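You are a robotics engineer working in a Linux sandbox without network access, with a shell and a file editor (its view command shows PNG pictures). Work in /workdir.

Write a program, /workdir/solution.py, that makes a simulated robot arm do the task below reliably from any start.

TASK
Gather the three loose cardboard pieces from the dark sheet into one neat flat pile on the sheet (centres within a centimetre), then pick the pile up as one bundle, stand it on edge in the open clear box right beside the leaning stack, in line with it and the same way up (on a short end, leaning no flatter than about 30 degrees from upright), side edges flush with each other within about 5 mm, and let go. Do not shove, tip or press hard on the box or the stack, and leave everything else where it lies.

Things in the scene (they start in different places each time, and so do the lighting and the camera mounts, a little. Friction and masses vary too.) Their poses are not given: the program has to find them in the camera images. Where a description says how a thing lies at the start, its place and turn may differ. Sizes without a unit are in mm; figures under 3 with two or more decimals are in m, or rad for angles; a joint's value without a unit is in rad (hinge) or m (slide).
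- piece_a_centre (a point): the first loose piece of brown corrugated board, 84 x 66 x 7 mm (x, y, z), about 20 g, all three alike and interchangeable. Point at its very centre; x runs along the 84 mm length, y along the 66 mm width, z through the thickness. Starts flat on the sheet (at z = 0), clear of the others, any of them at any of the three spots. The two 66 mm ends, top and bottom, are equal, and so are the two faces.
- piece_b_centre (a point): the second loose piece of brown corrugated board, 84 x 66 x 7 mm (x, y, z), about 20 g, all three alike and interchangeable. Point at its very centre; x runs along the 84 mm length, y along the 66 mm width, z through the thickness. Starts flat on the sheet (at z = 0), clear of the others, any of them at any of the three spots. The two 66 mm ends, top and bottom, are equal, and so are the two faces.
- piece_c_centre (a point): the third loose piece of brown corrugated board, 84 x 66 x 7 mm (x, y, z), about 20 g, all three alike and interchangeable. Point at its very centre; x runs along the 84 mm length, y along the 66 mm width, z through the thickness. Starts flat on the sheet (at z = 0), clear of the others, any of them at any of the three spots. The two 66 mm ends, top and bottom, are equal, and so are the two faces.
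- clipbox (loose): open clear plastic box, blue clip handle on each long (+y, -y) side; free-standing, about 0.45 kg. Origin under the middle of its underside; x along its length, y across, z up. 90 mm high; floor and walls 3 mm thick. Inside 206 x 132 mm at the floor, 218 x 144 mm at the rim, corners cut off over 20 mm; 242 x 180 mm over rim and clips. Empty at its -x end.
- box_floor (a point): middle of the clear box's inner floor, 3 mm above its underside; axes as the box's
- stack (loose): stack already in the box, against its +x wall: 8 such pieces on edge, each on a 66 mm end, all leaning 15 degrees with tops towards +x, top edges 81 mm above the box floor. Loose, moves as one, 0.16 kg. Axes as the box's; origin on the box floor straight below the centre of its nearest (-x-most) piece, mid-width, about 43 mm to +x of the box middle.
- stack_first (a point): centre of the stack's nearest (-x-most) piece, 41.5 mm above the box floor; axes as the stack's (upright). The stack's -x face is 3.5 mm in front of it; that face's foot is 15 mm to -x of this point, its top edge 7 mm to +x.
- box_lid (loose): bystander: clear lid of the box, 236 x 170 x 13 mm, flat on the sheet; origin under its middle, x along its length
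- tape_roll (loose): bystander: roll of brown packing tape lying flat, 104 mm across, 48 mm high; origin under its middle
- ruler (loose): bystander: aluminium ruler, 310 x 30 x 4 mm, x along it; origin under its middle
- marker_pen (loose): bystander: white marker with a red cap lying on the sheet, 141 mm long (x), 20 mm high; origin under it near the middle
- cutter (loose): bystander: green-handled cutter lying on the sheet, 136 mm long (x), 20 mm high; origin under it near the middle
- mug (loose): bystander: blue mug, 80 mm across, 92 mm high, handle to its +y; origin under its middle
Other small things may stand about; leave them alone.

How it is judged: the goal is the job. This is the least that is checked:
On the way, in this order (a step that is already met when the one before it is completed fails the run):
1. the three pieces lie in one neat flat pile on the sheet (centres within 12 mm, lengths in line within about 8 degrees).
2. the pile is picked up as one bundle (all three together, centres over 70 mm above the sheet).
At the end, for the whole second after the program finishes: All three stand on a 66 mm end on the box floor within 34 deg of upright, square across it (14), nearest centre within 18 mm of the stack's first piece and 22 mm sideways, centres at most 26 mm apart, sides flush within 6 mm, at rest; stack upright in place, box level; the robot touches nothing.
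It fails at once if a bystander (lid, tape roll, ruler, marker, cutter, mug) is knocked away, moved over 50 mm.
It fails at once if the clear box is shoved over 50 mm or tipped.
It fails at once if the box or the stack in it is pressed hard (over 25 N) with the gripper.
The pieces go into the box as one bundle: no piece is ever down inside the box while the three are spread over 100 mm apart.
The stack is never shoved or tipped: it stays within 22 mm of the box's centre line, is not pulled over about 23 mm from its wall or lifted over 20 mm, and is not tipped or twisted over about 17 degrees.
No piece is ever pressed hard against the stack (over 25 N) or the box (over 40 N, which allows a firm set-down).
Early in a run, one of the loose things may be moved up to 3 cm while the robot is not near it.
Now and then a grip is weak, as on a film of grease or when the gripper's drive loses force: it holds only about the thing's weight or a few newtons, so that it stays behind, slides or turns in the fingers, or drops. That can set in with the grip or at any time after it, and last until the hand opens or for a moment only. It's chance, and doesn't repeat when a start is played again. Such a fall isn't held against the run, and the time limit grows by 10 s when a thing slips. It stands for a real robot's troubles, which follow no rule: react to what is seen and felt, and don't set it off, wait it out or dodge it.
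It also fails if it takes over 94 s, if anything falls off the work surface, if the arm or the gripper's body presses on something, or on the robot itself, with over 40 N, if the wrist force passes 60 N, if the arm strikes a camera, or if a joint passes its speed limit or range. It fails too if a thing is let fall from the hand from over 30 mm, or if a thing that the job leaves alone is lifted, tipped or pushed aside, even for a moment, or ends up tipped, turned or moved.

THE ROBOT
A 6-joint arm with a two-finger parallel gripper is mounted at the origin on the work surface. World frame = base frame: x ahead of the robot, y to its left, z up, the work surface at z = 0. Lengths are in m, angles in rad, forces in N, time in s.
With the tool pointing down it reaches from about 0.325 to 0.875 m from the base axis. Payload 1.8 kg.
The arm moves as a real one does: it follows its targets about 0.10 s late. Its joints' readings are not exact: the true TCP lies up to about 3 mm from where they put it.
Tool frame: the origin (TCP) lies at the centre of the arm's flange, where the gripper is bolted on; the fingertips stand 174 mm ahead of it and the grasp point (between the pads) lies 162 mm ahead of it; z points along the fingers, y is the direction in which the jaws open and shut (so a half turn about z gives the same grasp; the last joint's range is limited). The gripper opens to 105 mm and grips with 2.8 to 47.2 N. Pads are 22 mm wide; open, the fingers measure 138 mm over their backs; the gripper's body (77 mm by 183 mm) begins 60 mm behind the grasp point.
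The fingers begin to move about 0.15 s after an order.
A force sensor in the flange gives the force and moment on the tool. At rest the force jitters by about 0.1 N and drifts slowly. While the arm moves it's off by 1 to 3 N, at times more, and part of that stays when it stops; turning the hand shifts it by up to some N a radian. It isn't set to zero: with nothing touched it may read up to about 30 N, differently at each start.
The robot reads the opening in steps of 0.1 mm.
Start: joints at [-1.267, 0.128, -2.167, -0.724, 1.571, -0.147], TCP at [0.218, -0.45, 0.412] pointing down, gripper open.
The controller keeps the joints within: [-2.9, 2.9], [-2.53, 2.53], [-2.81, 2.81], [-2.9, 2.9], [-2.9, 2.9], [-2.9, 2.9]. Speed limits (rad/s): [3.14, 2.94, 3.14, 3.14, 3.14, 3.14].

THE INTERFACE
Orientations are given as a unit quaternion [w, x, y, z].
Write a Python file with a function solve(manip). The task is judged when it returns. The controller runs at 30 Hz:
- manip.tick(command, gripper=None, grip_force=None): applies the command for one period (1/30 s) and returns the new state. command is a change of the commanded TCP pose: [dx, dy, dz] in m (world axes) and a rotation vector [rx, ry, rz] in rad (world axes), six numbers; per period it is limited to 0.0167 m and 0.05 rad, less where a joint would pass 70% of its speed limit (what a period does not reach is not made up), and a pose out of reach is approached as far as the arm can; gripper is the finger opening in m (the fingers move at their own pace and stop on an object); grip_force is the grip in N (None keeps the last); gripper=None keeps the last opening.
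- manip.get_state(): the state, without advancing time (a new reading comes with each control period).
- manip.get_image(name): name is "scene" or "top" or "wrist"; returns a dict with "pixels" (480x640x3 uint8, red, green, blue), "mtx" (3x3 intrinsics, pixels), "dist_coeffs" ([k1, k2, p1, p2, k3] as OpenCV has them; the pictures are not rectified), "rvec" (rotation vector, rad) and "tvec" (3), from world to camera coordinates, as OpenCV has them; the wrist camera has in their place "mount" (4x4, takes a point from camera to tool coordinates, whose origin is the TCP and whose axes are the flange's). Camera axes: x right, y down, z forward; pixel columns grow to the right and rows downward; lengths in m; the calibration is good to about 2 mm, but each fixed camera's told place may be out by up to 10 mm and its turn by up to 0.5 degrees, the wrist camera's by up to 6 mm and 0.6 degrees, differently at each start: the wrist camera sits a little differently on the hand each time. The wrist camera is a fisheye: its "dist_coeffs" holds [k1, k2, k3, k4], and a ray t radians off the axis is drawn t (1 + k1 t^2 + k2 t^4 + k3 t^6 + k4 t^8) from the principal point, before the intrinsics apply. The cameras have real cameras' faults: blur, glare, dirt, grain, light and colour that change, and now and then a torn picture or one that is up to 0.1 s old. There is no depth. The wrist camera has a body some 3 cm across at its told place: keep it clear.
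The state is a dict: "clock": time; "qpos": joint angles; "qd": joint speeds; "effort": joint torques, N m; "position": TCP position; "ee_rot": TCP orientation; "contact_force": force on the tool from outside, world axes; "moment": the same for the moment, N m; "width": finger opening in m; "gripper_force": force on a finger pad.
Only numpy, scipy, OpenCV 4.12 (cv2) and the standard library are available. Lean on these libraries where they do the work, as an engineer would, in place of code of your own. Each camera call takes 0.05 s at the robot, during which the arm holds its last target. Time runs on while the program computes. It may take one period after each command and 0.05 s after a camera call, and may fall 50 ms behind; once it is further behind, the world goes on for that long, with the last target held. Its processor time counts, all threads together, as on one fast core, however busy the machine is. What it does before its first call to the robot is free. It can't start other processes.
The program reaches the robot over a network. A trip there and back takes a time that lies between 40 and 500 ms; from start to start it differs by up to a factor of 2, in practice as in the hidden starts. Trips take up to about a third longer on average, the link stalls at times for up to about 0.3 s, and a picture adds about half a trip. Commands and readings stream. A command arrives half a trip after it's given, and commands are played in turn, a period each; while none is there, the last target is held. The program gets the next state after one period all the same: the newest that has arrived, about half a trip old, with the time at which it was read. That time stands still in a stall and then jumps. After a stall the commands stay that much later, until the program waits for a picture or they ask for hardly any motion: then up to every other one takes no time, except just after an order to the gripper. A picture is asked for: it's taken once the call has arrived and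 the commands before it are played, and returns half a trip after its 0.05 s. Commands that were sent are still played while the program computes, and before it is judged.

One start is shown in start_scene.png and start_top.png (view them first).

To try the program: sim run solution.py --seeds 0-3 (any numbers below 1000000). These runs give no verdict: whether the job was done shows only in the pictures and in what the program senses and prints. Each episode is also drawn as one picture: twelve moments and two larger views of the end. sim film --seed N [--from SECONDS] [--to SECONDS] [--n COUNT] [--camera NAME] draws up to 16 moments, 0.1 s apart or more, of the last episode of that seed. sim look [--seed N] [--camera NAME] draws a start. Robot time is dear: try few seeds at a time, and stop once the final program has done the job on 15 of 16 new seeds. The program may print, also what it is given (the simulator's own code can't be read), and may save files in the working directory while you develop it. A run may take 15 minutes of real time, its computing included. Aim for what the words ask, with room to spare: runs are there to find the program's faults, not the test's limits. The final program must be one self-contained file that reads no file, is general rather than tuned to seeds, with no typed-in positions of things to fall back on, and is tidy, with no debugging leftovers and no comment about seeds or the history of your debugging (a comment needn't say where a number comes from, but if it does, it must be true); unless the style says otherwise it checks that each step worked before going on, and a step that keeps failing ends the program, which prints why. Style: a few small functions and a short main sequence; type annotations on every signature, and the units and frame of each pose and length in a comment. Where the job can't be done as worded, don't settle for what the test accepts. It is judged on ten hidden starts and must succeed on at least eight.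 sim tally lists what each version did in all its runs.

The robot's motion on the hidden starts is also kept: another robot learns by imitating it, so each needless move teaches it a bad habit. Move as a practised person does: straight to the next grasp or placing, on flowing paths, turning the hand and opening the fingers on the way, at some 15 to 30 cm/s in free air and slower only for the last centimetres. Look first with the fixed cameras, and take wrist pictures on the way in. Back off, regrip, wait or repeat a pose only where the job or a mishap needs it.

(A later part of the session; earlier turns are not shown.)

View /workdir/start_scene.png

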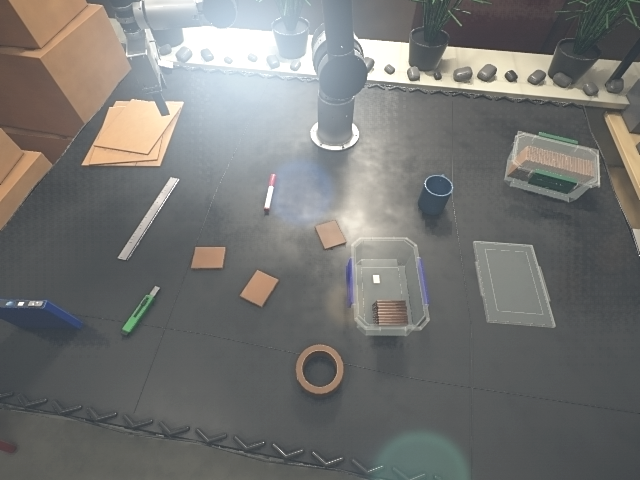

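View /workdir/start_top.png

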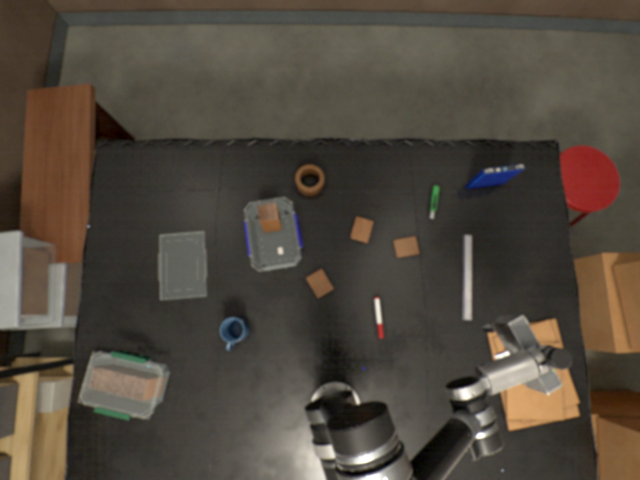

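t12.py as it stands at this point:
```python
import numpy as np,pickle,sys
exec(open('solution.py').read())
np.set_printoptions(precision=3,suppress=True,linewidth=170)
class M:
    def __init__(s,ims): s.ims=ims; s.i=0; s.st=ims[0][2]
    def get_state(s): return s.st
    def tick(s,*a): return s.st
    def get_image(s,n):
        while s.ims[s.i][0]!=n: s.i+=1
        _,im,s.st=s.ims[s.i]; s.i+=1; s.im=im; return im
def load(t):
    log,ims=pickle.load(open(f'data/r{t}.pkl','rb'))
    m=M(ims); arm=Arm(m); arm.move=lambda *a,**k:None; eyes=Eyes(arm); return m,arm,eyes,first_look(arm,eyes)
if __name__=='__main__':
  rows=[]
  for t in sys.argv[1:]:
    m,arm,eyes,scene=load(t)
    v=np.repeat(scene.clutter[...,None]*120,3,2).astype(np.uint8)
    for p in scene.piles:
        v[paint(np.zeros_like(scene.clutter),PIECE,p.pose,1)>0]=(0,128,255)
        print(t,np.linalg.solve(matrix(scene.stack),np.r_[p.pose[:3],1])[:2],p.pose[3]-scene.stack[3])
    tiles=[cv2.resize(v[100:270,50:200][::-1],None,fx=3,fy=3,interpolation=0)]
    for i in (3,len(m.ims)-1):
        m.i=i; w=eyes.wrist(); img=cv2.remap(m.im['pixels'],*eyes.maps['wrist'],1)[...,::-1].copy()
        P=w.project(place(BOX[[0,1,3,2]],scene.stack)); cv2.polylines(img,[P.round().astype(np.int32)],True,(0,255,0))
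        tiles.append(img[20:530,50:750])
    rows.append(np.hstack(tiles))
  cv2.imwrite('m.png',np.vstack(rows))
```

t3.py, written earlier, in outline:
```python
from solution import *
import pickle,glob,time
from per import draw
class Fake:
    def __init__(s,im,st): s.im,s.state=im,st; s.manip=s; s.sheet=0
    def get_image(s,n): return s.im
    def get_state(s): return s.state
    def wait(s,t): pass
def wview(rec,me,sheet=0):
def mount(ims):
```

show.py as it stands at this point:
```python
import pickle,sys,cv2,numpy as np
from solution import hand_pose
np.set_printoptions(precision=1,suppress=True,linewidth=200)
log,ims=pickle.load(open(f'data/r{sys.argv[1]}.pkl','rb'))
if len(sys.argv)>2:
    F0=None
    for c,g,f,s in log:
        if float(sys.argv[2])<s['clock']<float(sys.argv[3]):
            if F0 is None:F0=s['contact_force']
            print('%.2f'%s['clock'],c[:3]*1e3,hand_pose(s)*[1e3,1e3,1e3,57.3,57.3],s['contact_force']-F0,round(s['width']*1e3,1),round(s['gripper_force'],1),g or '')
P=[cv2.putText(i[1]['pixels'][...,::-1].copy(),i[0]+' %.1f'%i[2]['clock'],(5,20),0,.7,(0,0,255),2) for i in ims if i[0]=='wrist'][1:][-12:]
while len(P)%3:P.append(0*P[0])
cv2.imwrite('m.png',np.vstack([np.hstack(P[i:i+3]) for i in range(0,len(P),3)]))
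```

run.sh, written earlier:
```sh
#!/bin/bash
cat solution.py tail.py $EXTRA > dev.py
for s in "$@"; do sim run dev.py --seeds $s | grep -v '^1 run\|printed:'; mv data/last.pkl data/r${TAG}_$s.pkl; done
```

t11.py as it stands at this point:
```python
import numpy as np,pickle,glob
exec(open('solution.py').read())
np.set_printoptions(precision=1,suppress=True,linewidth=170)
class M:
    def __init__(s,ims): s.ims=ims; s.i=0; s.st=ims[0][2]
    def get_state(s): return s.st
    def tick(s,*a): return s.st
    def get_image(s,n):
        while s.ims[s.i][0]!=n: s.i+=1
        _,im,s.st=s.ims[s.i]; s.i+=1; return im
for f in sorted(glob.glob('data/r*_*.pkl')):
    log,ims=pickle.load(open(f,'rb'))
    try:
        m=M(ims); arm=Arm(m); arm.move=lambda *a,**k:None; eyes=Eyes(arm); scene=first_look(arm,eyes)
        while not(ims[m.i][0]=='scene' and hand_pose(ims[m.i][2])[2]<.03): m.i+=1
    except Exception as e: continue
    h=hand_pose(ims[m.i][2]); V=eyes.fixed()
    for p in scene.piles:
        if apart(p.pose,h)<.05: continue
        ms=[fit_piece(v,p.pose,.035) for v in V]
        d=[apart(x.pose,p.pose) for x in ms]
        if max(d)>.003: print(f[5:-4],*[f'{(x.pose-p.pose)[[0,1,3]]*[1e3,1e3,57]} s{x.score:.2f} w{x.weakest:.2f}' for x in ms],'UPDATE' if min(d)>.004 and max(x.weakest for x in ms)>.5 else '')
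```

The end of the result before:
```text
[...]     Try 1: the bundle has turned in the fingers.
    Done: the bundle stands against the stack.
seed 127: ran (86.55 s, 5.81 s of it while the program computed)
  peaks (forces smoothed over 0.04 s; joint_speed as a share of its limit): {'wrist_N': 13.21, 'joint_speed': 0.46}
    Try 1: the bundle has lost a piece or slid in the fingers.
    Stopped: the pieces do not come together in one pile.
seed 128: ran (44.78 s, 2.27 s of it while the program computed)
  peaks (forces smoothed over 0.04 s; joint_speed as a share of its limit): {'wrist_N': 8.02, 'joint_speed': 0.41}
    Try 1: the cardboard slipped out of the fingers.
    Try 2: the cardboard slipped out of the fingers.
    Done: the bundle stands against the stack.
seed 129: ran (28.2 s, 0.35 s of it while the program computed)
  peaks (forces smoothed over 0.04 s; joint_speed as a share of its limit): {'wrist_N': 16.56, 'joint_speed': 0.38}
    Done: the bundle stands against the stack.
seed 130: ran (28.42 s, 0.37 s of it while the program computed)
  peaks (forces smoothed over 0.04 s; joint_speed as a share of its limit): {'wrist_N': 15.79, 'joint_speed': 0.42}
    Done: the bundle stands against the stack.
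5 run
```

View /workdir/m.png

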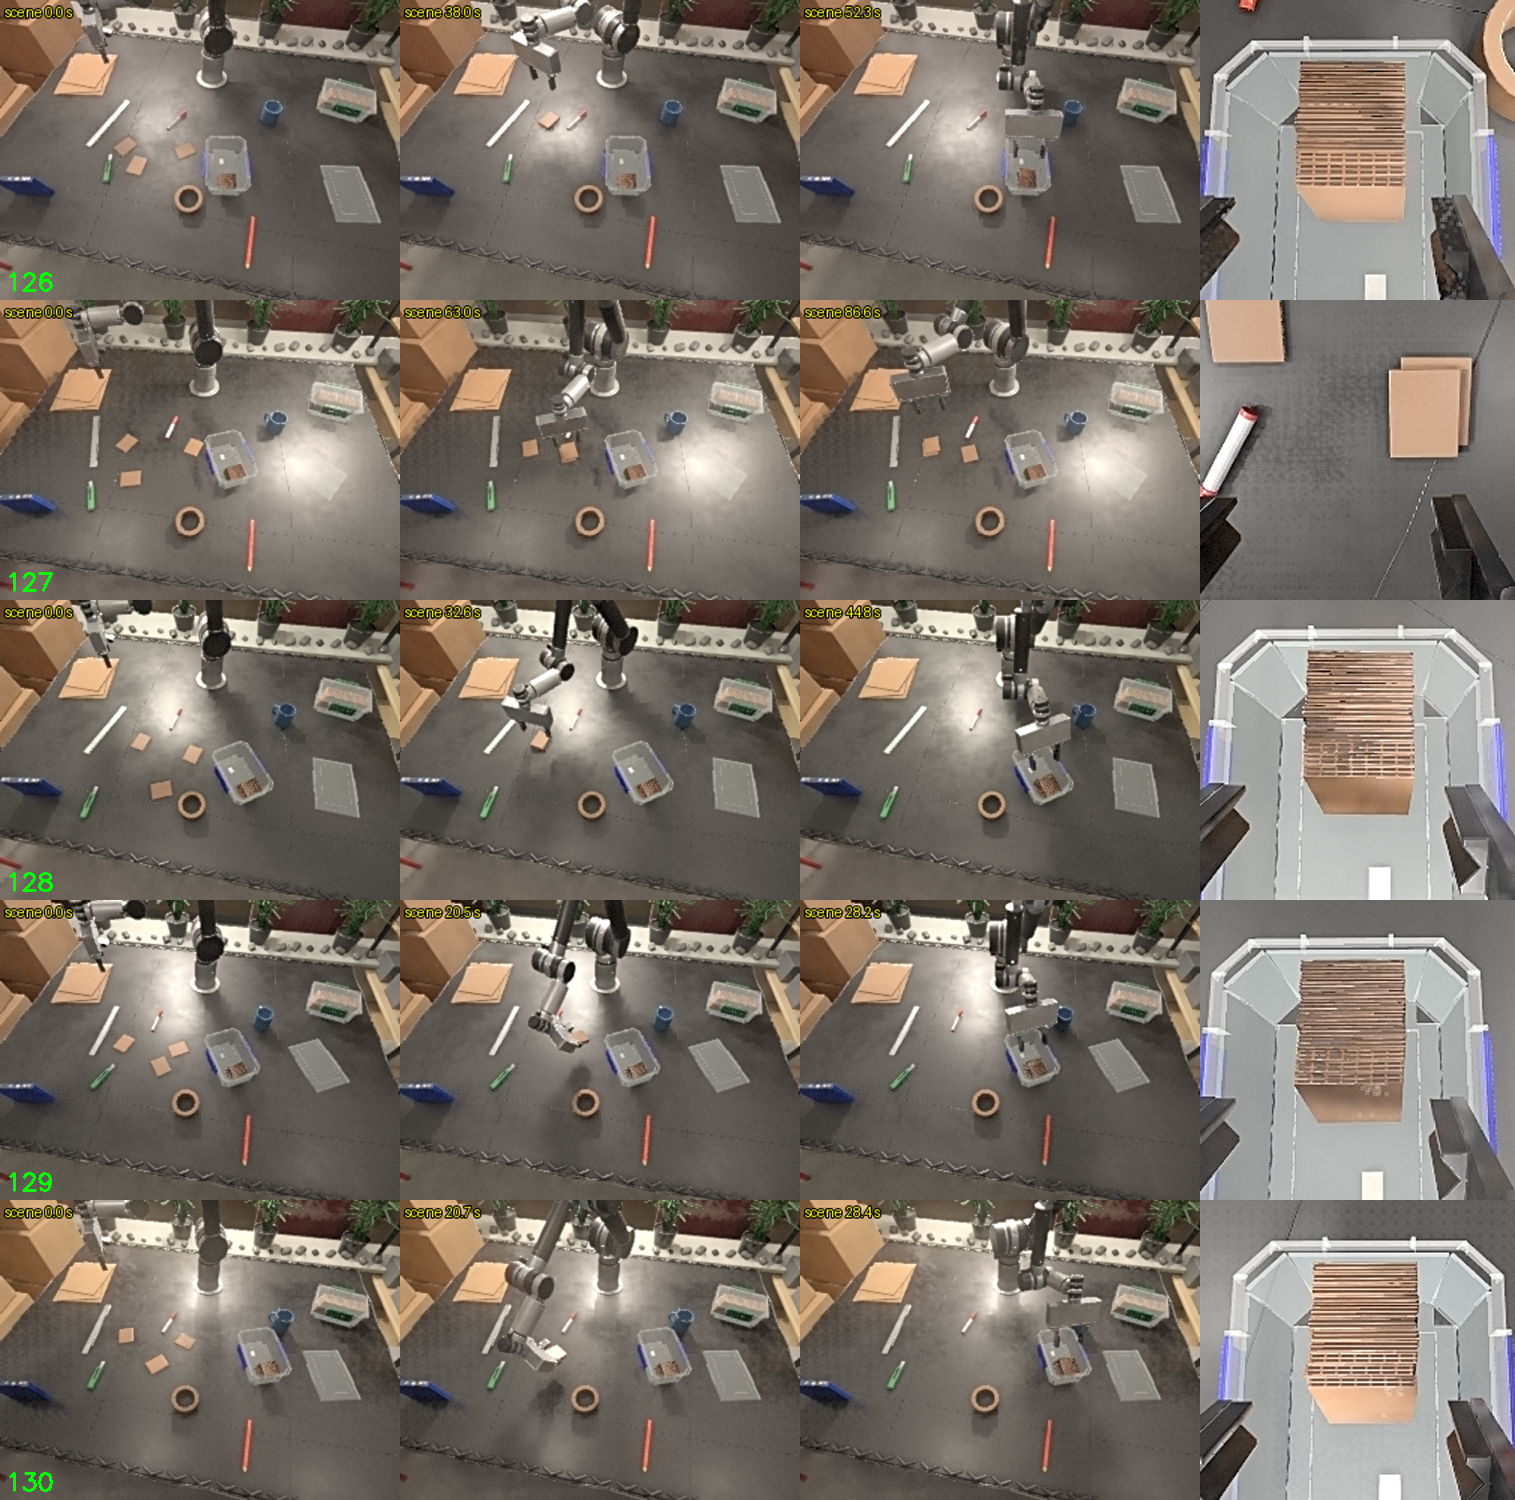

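```bash
cd /workdir && sim film --seed 127 --from 6 --to 33 --n 16 --camera wrist; sim film --seed 127 --from 34 --to 86 --n 16 --camera wrist; sim film --seed 126 --from 23 --to 38 --n 16 --camera wrist
```

```text
picture: /workdir/pics/part_3_127.png
picture: /workdir/pics/part_4_127.png
picture: /workdir/pics/part_5_126.png
```

View /workdir/pics/part_3_127.png

View /workdir/pics/part_4_127.png

View /workdir/pics/part_5_126.png

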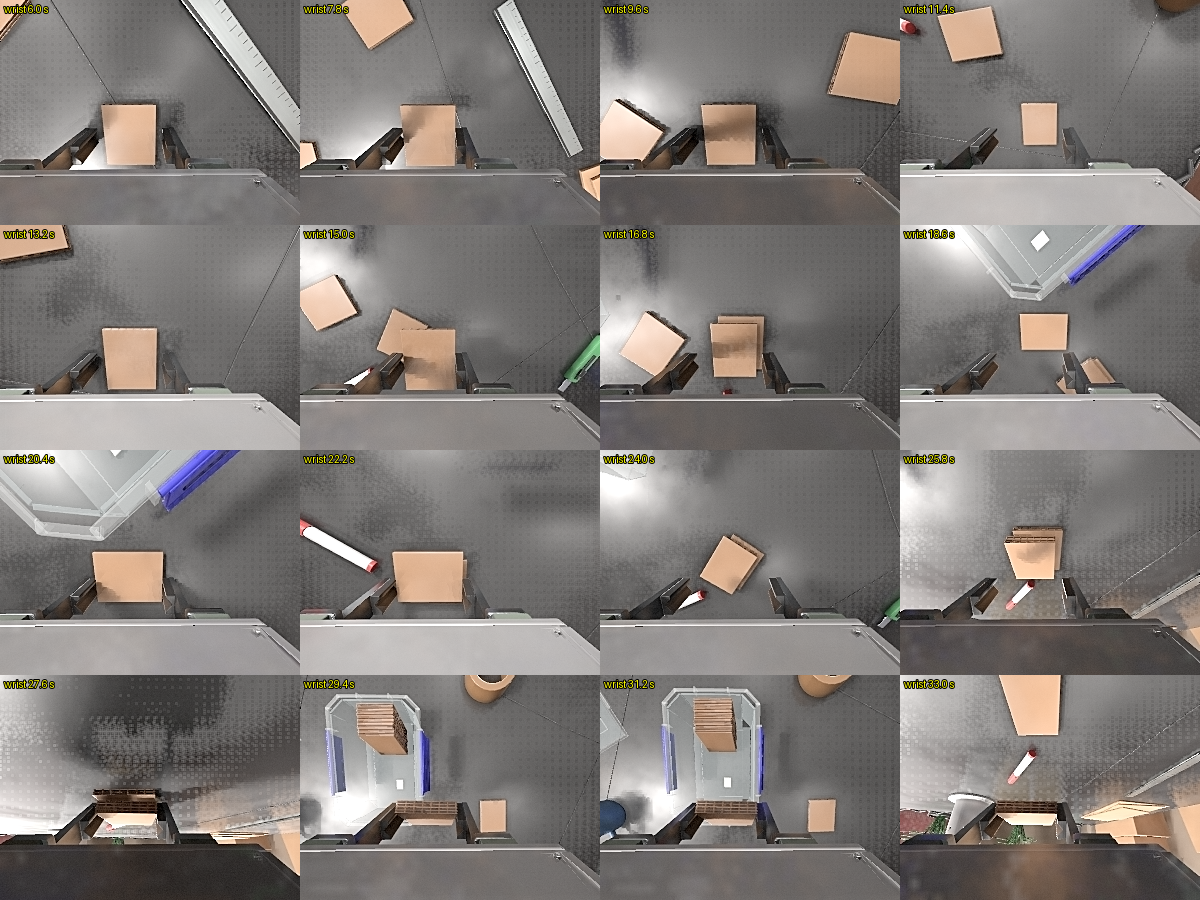

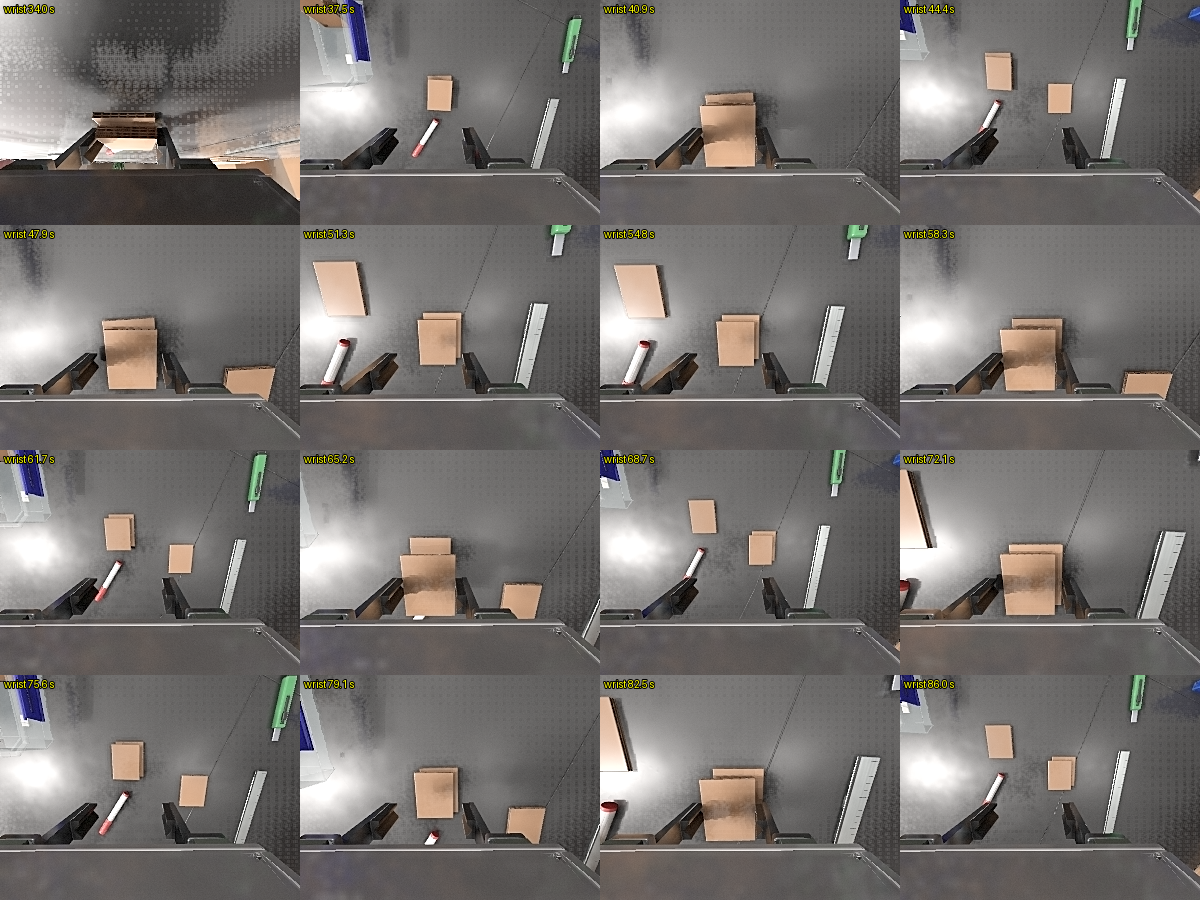

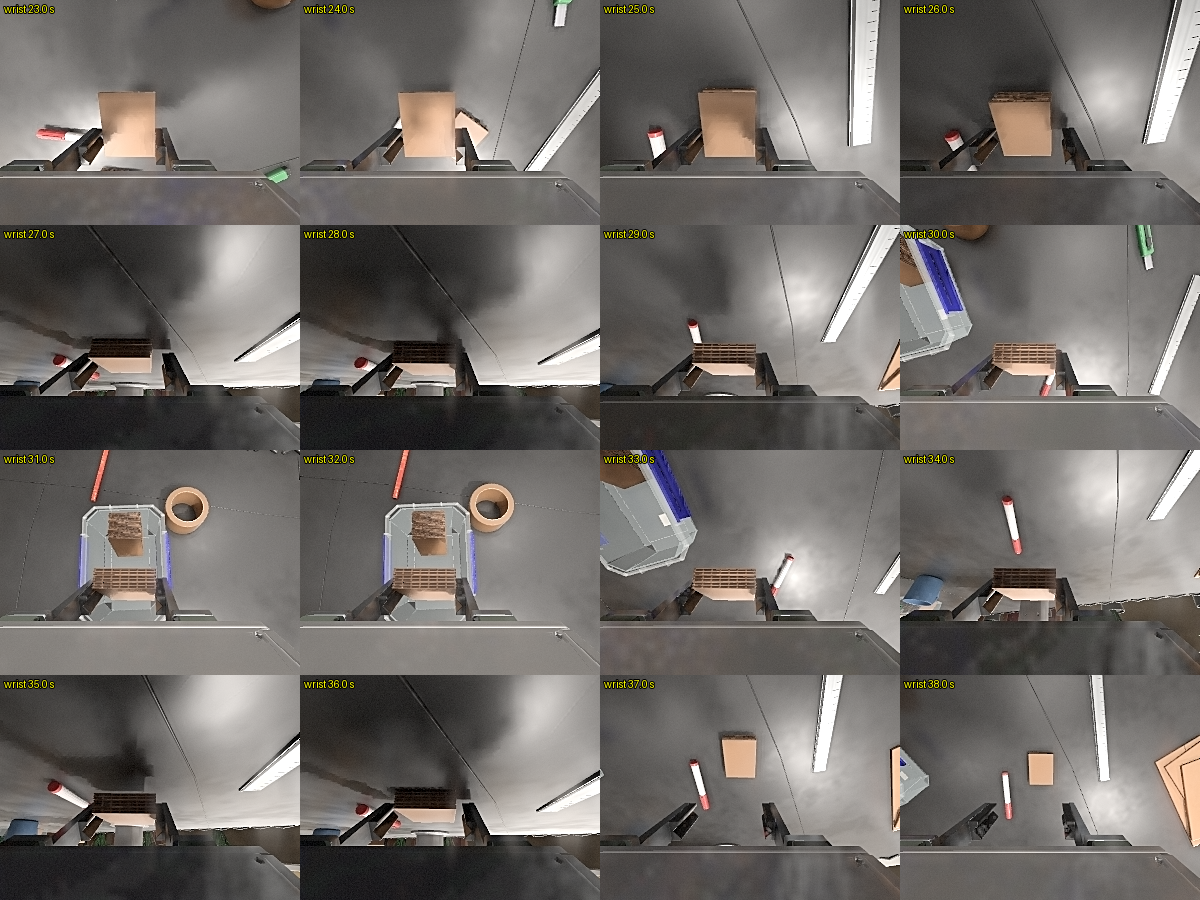

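```bash
cd /workdir && cat > stop.py <<'E'
def let_go(arm): raise Failure('dev stop')
_trace('watch',lambda a,r:a[1].pose)
E
EXTRA=stop.py ./run.sh 127 126 | sed 's/np.float64//g;s/array//g' | grep -v drawn
cat > t18.py <<'E'
from t12 import *
np.set_printoptions(precision=1)
m,arm,eyes,scene=load('_127'); me=eyes.mount_error; e=Eyes(arm); e.mount_error=me
m.i=1; V=e.fixed(); px=[cv2.remap(m.ims[i][1]['pixels'],*e.maps[n],1) for i,n in((1,'scene'),(2,'top'))]; w=e.wrist(); px.append(cv2.remap(m.im['pixels'],*e.maps['wrist'],1))
tiles=[]
for p in scene.piles:
    ms=[fit_piece(v,p.pose,.04) for v in V+[w]]; print(*[f'{x.pose[[0,1,3]]*[1e3,1e3,57]} s{x.score:.2f} w{x.weakest:.2f}' for x in ms])
print(eyes.shifts*1e3,me[:3,3]*1e3)
img=px[2][...,::-1].copy()
for p in scene.piles: cv2.polylines(img,[w.project(place(PIECE[[0,1,3,2]],p.pose)).round().astype(np.int32)],True,(0,255,0))
cv2.imwrite('m.png',np.hstack([img,px[0][...,::-1]]))
E
python t18.py
```

View /workdir/m.png

```text
seed 127: ran (31.87 s, 0.45 s of it while the program computed)
  peaks (forces smoothed over 0.04 s; joint_speed as a share of its limit): {'wrist_N': 13.12, 'joint_speed': 0.4}
    0.0-2.7 first_look (([-0.0023,  0.01  , -0.0163,  0.003 ]), ([-0.002 , -0.0003,  0.0034]), ([0.5333, 0.1914, 0.3863]), [([ 0.4148,  0.0078, -0.3   ]), ([ 0.6125, -0.2412, -1.3312]), ([ 0.4305, -0.3172, -0.4562])])
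    2.7-2.7 choose_site (([ 0.4859, -0.1236,  0.3863]), 0)
    4.1-4.4 look_at [ 0.4301 -0.3177  0.007  -0.4562  0.    ]
    6.8-6.8 watch [ 0.4859 -0.1236  0.      0.3863  0.    ]
    2.7-9.5 transfer (([ 0.4853, -0.1241,  0.007 ,  0.3863,  0.    ]), (0.0003))
    9.5-9.5 choose_site (([ 0.4853, -0.1241,  0.3863]), 1)
    11.5-11.8 look_at [ 0.6244 -0.2484  0.007  -1.3375  0.    ]
    13.3-13.6 watch [ 0.4723 -0.1181  0.007   0.3863  0.    ]
    9.5-16.4 transfer (([ 0.4729, -0.1186,  0.014 ,  0.3926,  0.    ]), (0.0003))
    16.4-16.4 choose_site (([ 0.4729, -0.1186,  0.3926]), 2)
    18.2-18.6 look_at [ 0.4285  0.0001  0.007  -0.3031  0.    ]
    20.1-20.1 watch [ 0.4729 -0.1186  0.014   0.3926  0.    ]
    16.4-22.9 transfer (([ 0.4734, -0.1186,  0.021 ,  0.3895,  0.    ]), (0.0003))
    22.9-22.9 choose_site (([ 0.4734, -0.1186,  0.3895]), 3)
    22.9-27.5 grip_pile ((0.016735972704868717), (0.015858882543530007))
    Try 1: the bundle has lost a piece or slid in the fingers.
    Stopped: dev stop.
seed 126: ran (32.74 s, 0.42 s of it while the program computed)
  peaks (forces smoothed over 0.04 s; joint_speed as a share of its limit): {'wrist_N': 32.8, 'joint_speed': 0.52}
    0.0-3.0 first_look (([ 0.0013, -0.0115, -0.0007,  0.003 ]), ([-0.0021, -0.0005,  0.0028]), ([0.6109, 0.1495, 0.1368]), [([ 0.502 , -0.0442, -0.9312]), ([ 0.53  , -0.3115, -0.5625]), ([ 0.6242, -0.2147, -0.1   ])])
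    3.0-3.0 choose_site (([ 0.3721, -0.2502, -0.4632]), 0)
    4.4-4.8 look_at [ 0.6232 -0.2122  0.007  -0.1031  0.    ]
    7.4-7.4 watch [ 0.3721 -0.2502  0.     -0.4632  0.    ]
    3.0-10.6 transfer (([ 0.3723, -0.2499,  0.007 , -0.4601,  0.    ]), (0.0))
    10.6-10.6 choose_site (([ 0.3723, -0.2499, -0.4601]), 1)
    11.9-12.3 look_at [ 0.5323 -0.3082  0.007  -0.5563  0.    ]
    13.8-14.2 watch [ 0.3723 -0.2499  0.007  -0.4601  0.    ]
    10.6-16.5 transfer (([ 0.371 , -0.249 ,  0.014 , -0.4538,  0.    ]), (0.0))
    16.5-16.5 choose_site (([ 0.371 , -0.249 , -0.4538]), 2)
    19.3-19.7 look_at [ 0.5003 -0.0415  0.007  -0.9281  0.    ]
    21.2-21.2 watch [ 0.371  -0.249   0.014  -0.4538  0.    ]
    16.5-25.2 transfer (([ 0.3708, -0.248 ,  0.021 , -0.4476,  0.    ]), (0.0))
    25.2-25.2 choose_site (([ 0.3708, -0.248 , -0.4476]), 3)
    25.2-27.9 grip_pile ((0.016153468948890706), (0.015964338567314832))
    Try 1: the bundle has turned in the fingers.
    Stopped: dev stop.
[416.8  -2.2 -17.1] s0.77 w0.77 [431.8   3.8 -17.1] s0.69 w0.68 [433.3   3.  -18.2] s0.50 w0.20
[ 614.5 -251.2  -75.9] s0.74 w0.73 [ 628.5 -246.2  -75.9] s0.64 w0.63 [ 626.8 -248.7  -76.6] s0.41 w0.07
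[ 432.5 -327.2  -26. ] s0.73 w0.71 [ 447.5 -320.2  -26. ] s0.59 w0.58 [ 430.5 -317.2  -26. ] s0.71 w0.67
[[ -2.3  10. ]
 [-16.3   3. ]] [-2.  -0.2  3.4]
```

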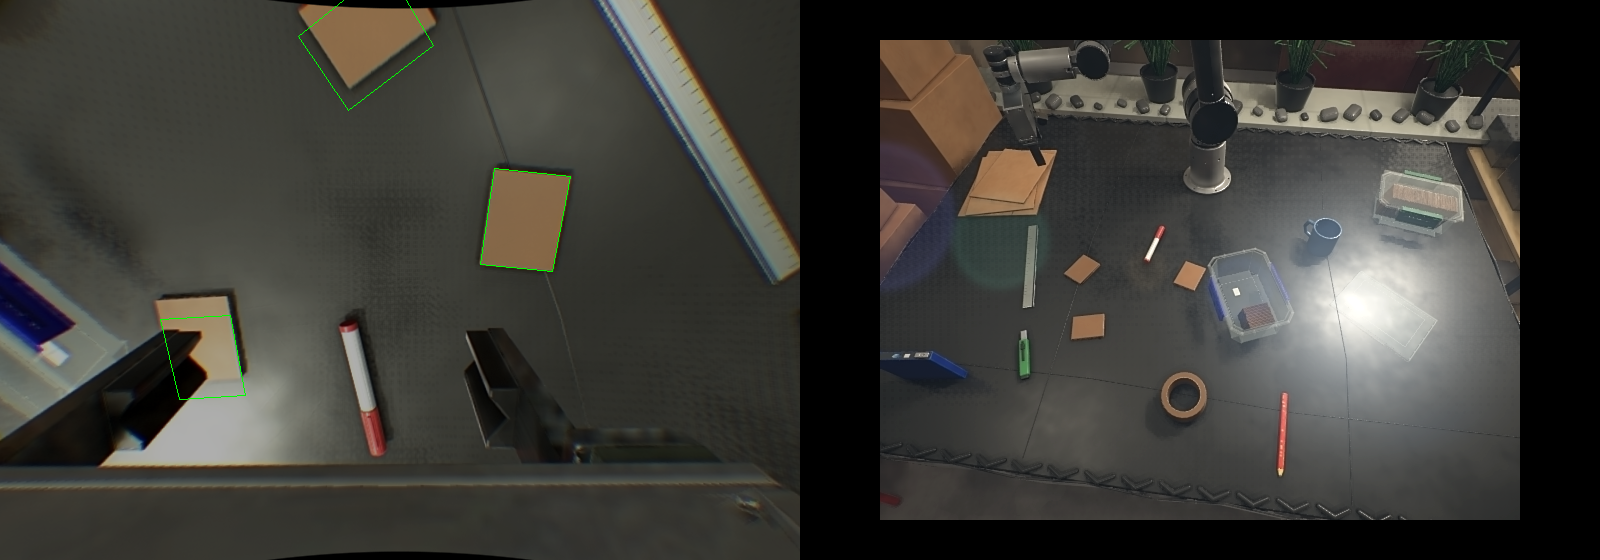

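```bash
cd /workdir && cat > t19.py <<'E'
from t3 import *
log,ims=pickle.load(open('data/r_126.pkl','rb'))
F=np.array([l[3]['contact_force'] for l in log]); T=np.array([l[3]['clock'] for l in log]); d=np.linalg.norm(F-np.median(F,0),axis=1); print('peak',T[d.argmax()],d.max())
tiles=[]
for f in ['data/r_126.pkl']+sorted(glob.glob('data/r*_*.pkl')):
    log,ims=pickle.load(open(f,'rb')); me=mount(ims)
    for r in ims[1:]:
        h=hand_pose(r[2])
        if r[0]=='wrist' and h[2]>.165 and h[4]<-.3 and r[2]['width']<.07:
            v=wview(r,me,.0002); px=v.px; grip=PILE_GRIP
            view=v.within(matrix(up(h,-.0002))@np.linalg.inv(matrix(grip)))
            edges = outline(view, solid(3), np.zeros(5)); foot = edges[np.all(edges[..., [0, 2]] == (-LENGTH / 2, 0), axis=(1, 2))]
            a,b=(fit(view, foot, stack_cue, np.zeros(5), (0, 0, reach, 0, 0), 0.001) for reach in (0.002, 0.03))
            print(f[5:-4],round(a.score,2),round(a.pose[2]*1e3,1),round(b.score,2),round(b.pose[2]*1e3,1))
            if len(tiles)<1 or a.score<.3:
                img=cv2.resize(px[300:460,240:480,::-1],None,fx=3,fy=3,interpolation=cv2.INTER_CUBIC)
                for m,c in((a,(0,255,0)),(b,(0,0,255))):
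                    for p in view.project(place(foot,m.pose)): cv2.circle(img,tuple(((p-[240,300])*3+1).astype(int)),3,c,-1)
                tiles.append(cv2.putText(img,f,(5,20),0,.7,(0,255,0),2))
tiles=tiles[:6]
while len(tiles)%2: tiles.append(0*tiles[0])
cv2.imwrite('m.png',np.vstack([np.hstack(tiles[i:i+2]) for i in range(0,len(tiles),2)]))
E
python t19.py
```

View /workdir/m.png

```text
peak 7.7917 33.16438263272027
r_126 0.09 0.0 0.47 -19.1
r_0 0.52 -0.9 0.52 -0.9
r_1 0.44 -0.9 0.52 -29.7
r_104 0.58 -0.3 0.58 -0.3
r_11 0.44 -0.3 0.44 -0.3
r_113 0.31 0.3 0.31 0.3
r_115 0.54 0.0 0.54 0.0
r_12 0.53 0.0 0.53 0.0
r_12 0.53 0.0 0.53 0.0
r_126 0.09 0.0 0.47 -19.1
r_127 0.43 0.0 0.43 0.0
r_13 0.36 0.3 0.48 -18.4
r_15 0.3 -0.6 0.49 -20.9
r_2 0.17 0.0 0.39 -28.8
r_226 0.43 0.6 0.48 -23.1
r_229 0.11 0.6 0.33 -22.8
r_3 0.54 0.0 0.54 0.0
r_4 0.44 -1.2 0.44 -1.2
r_5 0.55 0.9 0.52 29.4
r_7 0.63 -1.6 0.63 -1.6
r_8 0.52 -0.3 0.52 -0.3
r_9 0.22 -0.6 0.37 -30.6
r_9 0.2 -2.8 0.2 -2.8
r_9 0.22 -3.1 0.22 -3.1
r_9 0.21 -3.1 0.21 -3.1
r_9 0.26 -2.8 0.26 -2.8
rb_4 0.47 0.3 0.47 0.3
rc_12 0.48 -0.3 0.48 -0.3
rd_2 0.2 0.3 0.27 -22.8
re_9 0.12 0.3 0.17 27.8
rs_10 0.57 -1.2 0.57 -1.2
rw_6 0.35 -0.6 0.49 -29.4
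rx_14 0.25 0.6 0.54 -28.1
```

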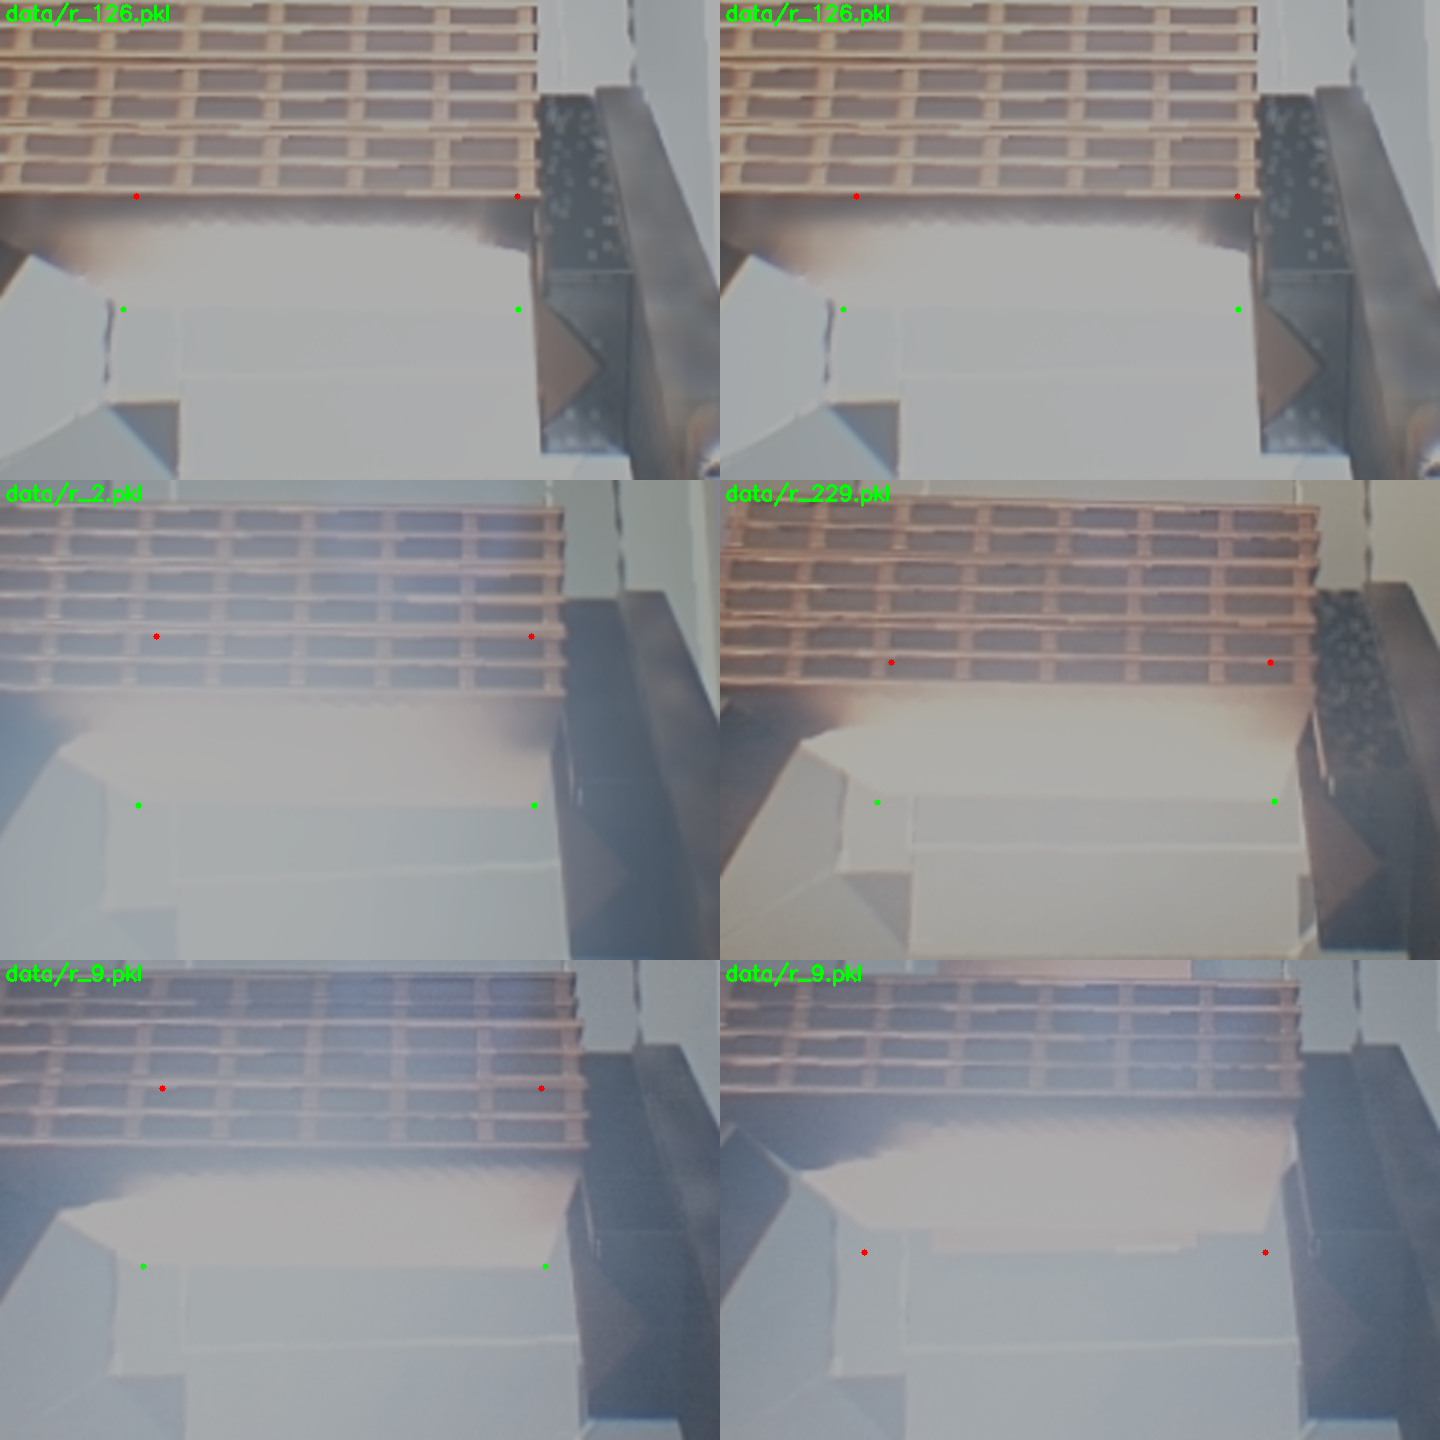

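```bash
cd /workdir && python show.py _126 6.2 8.3
```

```text
6.28 [ 0.   0.  -0.1] [ 623.6 -212.5   15.8   -5.9   -0.1] [0. 0. 0.] 84.1 0.0 
6.33 [ 0.   0.  -0.1] [ 623.6 -212.5   15.8   -5.9   -0.1] [-0.1  0.  -0.3] 84.1 0.0 
6.35 [ 0.   0.  -0.1] [ 623.6 -212.5   15.8   -5.9   -0.1] [ 0.2  0.4 -0.1] 84.1 0.0 
6.38 [ 0.   0.  -0.1] [ 623.6 -212.5   15.8   -5.9   -0.1] [ 0.2  0.3 -0.1] 84.1 0.0 
6.42 [ 0.   0.  -0.1] [ 623.7 -212.5   15.8   -5.9   -0.1] [ 0.2  0.1 -0.3] 84.1 0.0 
6.45 [ 0.   0.  -0.1] [ 623.7 -212.5   15.7   -5.9   -0.1] [-0.2  0.4 -0.2] 84.1 0.0 
6.49 [ 0.   0.  -0.1] [ 623.7 -212.5   15.6   -5.9   -0.1] [ 0.3  0.3 -0.4] 84.1 0.0 
6.53 [ 0.   0.  -0.1] [ 623.7 -212.5   15.5   -5.9   -0.1] [ 0.2  0.1 -0. ] 84.1 0.0 
6.55 [ 0.   0.  -0.1] [ 623.7 -212.5   15.4   -5.9   -0.1] [ 0.2 -0.1  0.1] 84.1 0.0 
6.58 [ 0.   0.  -0.1] [ 623.7 -212.5   15.2   -5.9   -0.1] [0.1 0.2 0.2] 84.1 0.0 
6.62 [ 0.   0.  -0.1] [ 623.6 -212.5   14.9   -5.9   -0.1] [-0.  -0.4 -0.1] 84.1 0.0 
6.65 [ 0.   0.  -0.1] [ 623.6 -212.5   14.8   -5.9   -0.1] [0.  0.1 0.4] 84.1 0.0 
6.69 [ 0.   0.  -0.1] [ 623.6 -212.5   14.6   -5.9   -0.1] [ 0.1 -0.1  0.3] 84.1 0.0 
6.72 [ 0.   0.  -0.1] [ 623.6 -212.5   14.5   -5.9   -0.1] [ 0.2 -0.1  0.6] 84.1 0.0 
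6.76 [ 0.   0.  -0.1] [ 623.6 -212.5   14.3   -5.9   -0.1] [0.  0.2 0.3] 84.1 0.0 
6.78 [ 0.   0.  -0.1] [ 623.6 -212.5   14.2   -5.9   -0.1] [-0.1 -0.1  0.3] 84.1 0.0 
6.82 [ 0.   0.  -0.1] [ 623.6 -212.5   14.1   -5.9   -0.1] [ 0.  -0.3  0.3] 84.1 0.0 
6.85 [ 0.   0.  -0.1] [ 623.6 -212.5   13.9   -5.9   -0.1] [ 0.3 -0.4  0.2] 84.1 0.0 
6.88 [ 0.   0.  -0.1] [ 623.6 -212.5   13.8   -5.9   -0.1] [ 0.  -0.4  0.2] 84.1 0.0 
6.92 [ 0.   0.  -0.1] [ 623.6 -212.5   13.7   -5.9   -0.1] [0.  0.1 0.3] 84.1 0.0 
6.95 [ 0.   0.  -0.1] [ 623.6 -212.5   13.6   -5.9   -0.1] [-0.1 -0.2  0.4] 84.1 0.0 
6.98 [ 0.   0.  -0.1] [ 623.6 -212.5   13.4   -5.9   -0.1] [-0.2  0.1  0. ] 84.1 0.0 
7.02 [ 0.   0.  -0.1] [ 623.6 -212.5   13.3   -5.9   -0.1] [ 0.4  0.1 -0.2] 84.1 0.0 
7.05 [ 0.   0.  -0.1] [ 623.6 -212.5   13.2   -5.9   -0.1] [-0.2  0.1 -0.1] 84.1 0.0 
7.08 [ 0.   0.  -0.1] [ 623.6 -212.5   13.    -5.9   -0.1] [ 0.  -0.1 -0.4] 84.1 0.0 
7.12 [ 0.   0.  -0.1] [ 623.6 -212.5   12.9   -5.9   -0.1] [-0.4  0.1 -0. ] 84.1 0.0 
7.16 [ 0.   0.  -0.1] [ 623.6 -212.5   12.7   -5.9   -0.1] [-0.4 -0.1  0. ] 84.1 0.0 
7.18 [ 0.   0.  -0.1] [ 623.6 -212.5   12.6   -5.9   -0.1] [-0.1 -0.3 -0. ] 84.1 0.0 
7.22 [ 0.   0.  -0.1] [ 623.6 -212.5   12.5   -5.9   -0.1] [ 0.2 -0.1  0. ] 84.1 0.0 
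7.26 [ 0.   0.  -0.1] [ 623.6 -212.5   12.3   -5.9   -0.1] [ 0.2 -0.   0.1] 84.1 0.0 
7.29 [ 0.   0.  -0.1] [ 623.6 -212.5   12.2   -5.9   -0.1] [ 0.1  0.  -0. ] 84.1 0.0 
7.33 [ 0.   0.  -0.1] [ 623.6 -212.5   12.1   -5.9   -0.1] [-0.2 -0.  -0.4] 84.1 0.0 
7.35 [ 0.   0.  -0.1] [ 623.6 -212.5   12.    -5.9   -0.1] [-2.9  0.9  2.8] 84.1 1.4 
7.39 [0.  0.  4.4] [ 623.7 -212.5   12.    -5.9   -0.1] [-7.1  1.9  9.1] 84.1 4.6 
7.42 [0. 0. 0.] [ 623.7 -212.5   12.    -5.9   -0.1] [-8.   2.2  9.9] 84.1 5.0 0.05
7.45 [0. 0. 0.] [ 623.7 -212.5   12.    -5.9   -0.2] [-8.9  2.8  9.9] 84.1 5.1 
7.48 [0. 0. 0.] [ 623.7 -212.5   12.    -5.9   -0.2] [-10.4   2.9  11.7] 84.1 5.9 
7.53 [0. 0. 0.] [ 623.7 -212.5   12.    -5.9   -0.2] [-12.8   3.9  14.1] 84.1 7.2 
7.56 [0. 0. 0.] [ 623.7 -212.5   12.    -5.9   -0.2] [-14.9   4.3  16.9] 84.1 8.4 
7.59 [0. 0. 0.] [ 623.7 -212.5   12.    -5.9   -0.2] [-16.7   5.3  18.8] 84.1 9.4 
7.62 [0. 0. 0.] [ 623.7 -212.5   12.    -5.9   -0.2] [-18.1   5.4  20.7] 84.1 10.4 
7.65 [0. 0. 0.] [ 623.7 -212.5   11.9   -5.9   -0.2] [-20.1   5.8  21.8] 84.1 10.9 
7.69 [0. 0. 0.] [ 623.7 -212.5   11.9   -5.9   -0.2] [-21.3   6.6  23.9] 84.1 12.0 
7.72 [0. 0. 0.] [ 623.7 -212.5   11.9   -5.9   -0.2] [-21.3   6.5  23.8] 84.1 11.9 
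7.75 [0. 0. 0.] [ 623.7 -212.5   11.9   -5.9   -0.2] [-20.9   6.2  24. ] 84.1 12.0 
7.79 [0. 0. 0.] [ 623.7 -212.5   11.9   -5.9   -0.2] [-21.4   6.4  24.1] 84.1 12.0 
7.83 [0. 0. 0.] [ 623.7 -212.5   11.9   -5.9   -0.2] [-21.2   6.8  23.8] 84.1 12.0 
7.86 [0. 0. 0.] [ 623.9 -212.5   12.    -5.9   -0.2] [-5.7  3.9 10.8] 83.3 5.3 
7.88 [0. 0. 0.] [ 624.  -212.5   12.    -5.9   -0.2] [-0.1  0.7  5.8] 81.0 2.9 
7.92 [0. 0. 0.] [ 624.  -212.5   12.    -5.9   -0.2] [0.1 0.9 6.6] 75.0 3.4 
7.96 [0. 0. 0.] [ 624.  -212.5   12.    -5.9   -0.2] [-0.4  0.9  6.3] 69.4 3.2 
7.99 [0. 0. 0.] [ 624.  -212.5   12.    -5.9   -0.2] [0.2 0.5 6.2] 65.7 25.6 
8.03 [0. 0. 0.] [ 624.  -212.5   12.    -5.9   -0.2] [0.  0.7 6.6] 65.7 25.8 
8.06 [0. 0. 0.] [ 624.  -212.5   12.    -5.9   -0.2] [-0.1  1.1  6.6] 65.7 25.8 
8.09 [-0.  -0.   0.7] [ 624.  -212.5   12.    -5.9   -0.2] [0.2 0.7 6.6] 65.7 25.8 
8.12 [-0.  -0.   0.7] [ 624.  -212.5   12.    -5.9   -0.2] [0.1 0.8 6.3] 65.7 25.8 
8.15 [-0.  -0.   1.6] [ 624.  -212.5   12.    -5.9   -0.2] [-0.2  1.   6.6] 65.7 25.8 
8.18 [-0.1 -0.   2.3] [ 624.  -212.5   12.    -5.9   -0.2] [-0.1  0.3  6.7] 65.7 25.8 
8.22 [-0.2 -0.   3. ] [ 624.  -212.5   12.    -5.9   -0.2] [-0.2  0.7  6.6] 65.7 25.8 
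8.25 [-0.4 -0.1  3.6] [ 624.  -212.5   12.    -5.9   -0.2] [0.1 0.7 6.3] 65.7 25.8 
8.29 [-0.7 -0.1  4.2] [ 624.  -212.5   12.    -5.9   -0.2] [0.  1.  6.5] 65.7 25.8
```

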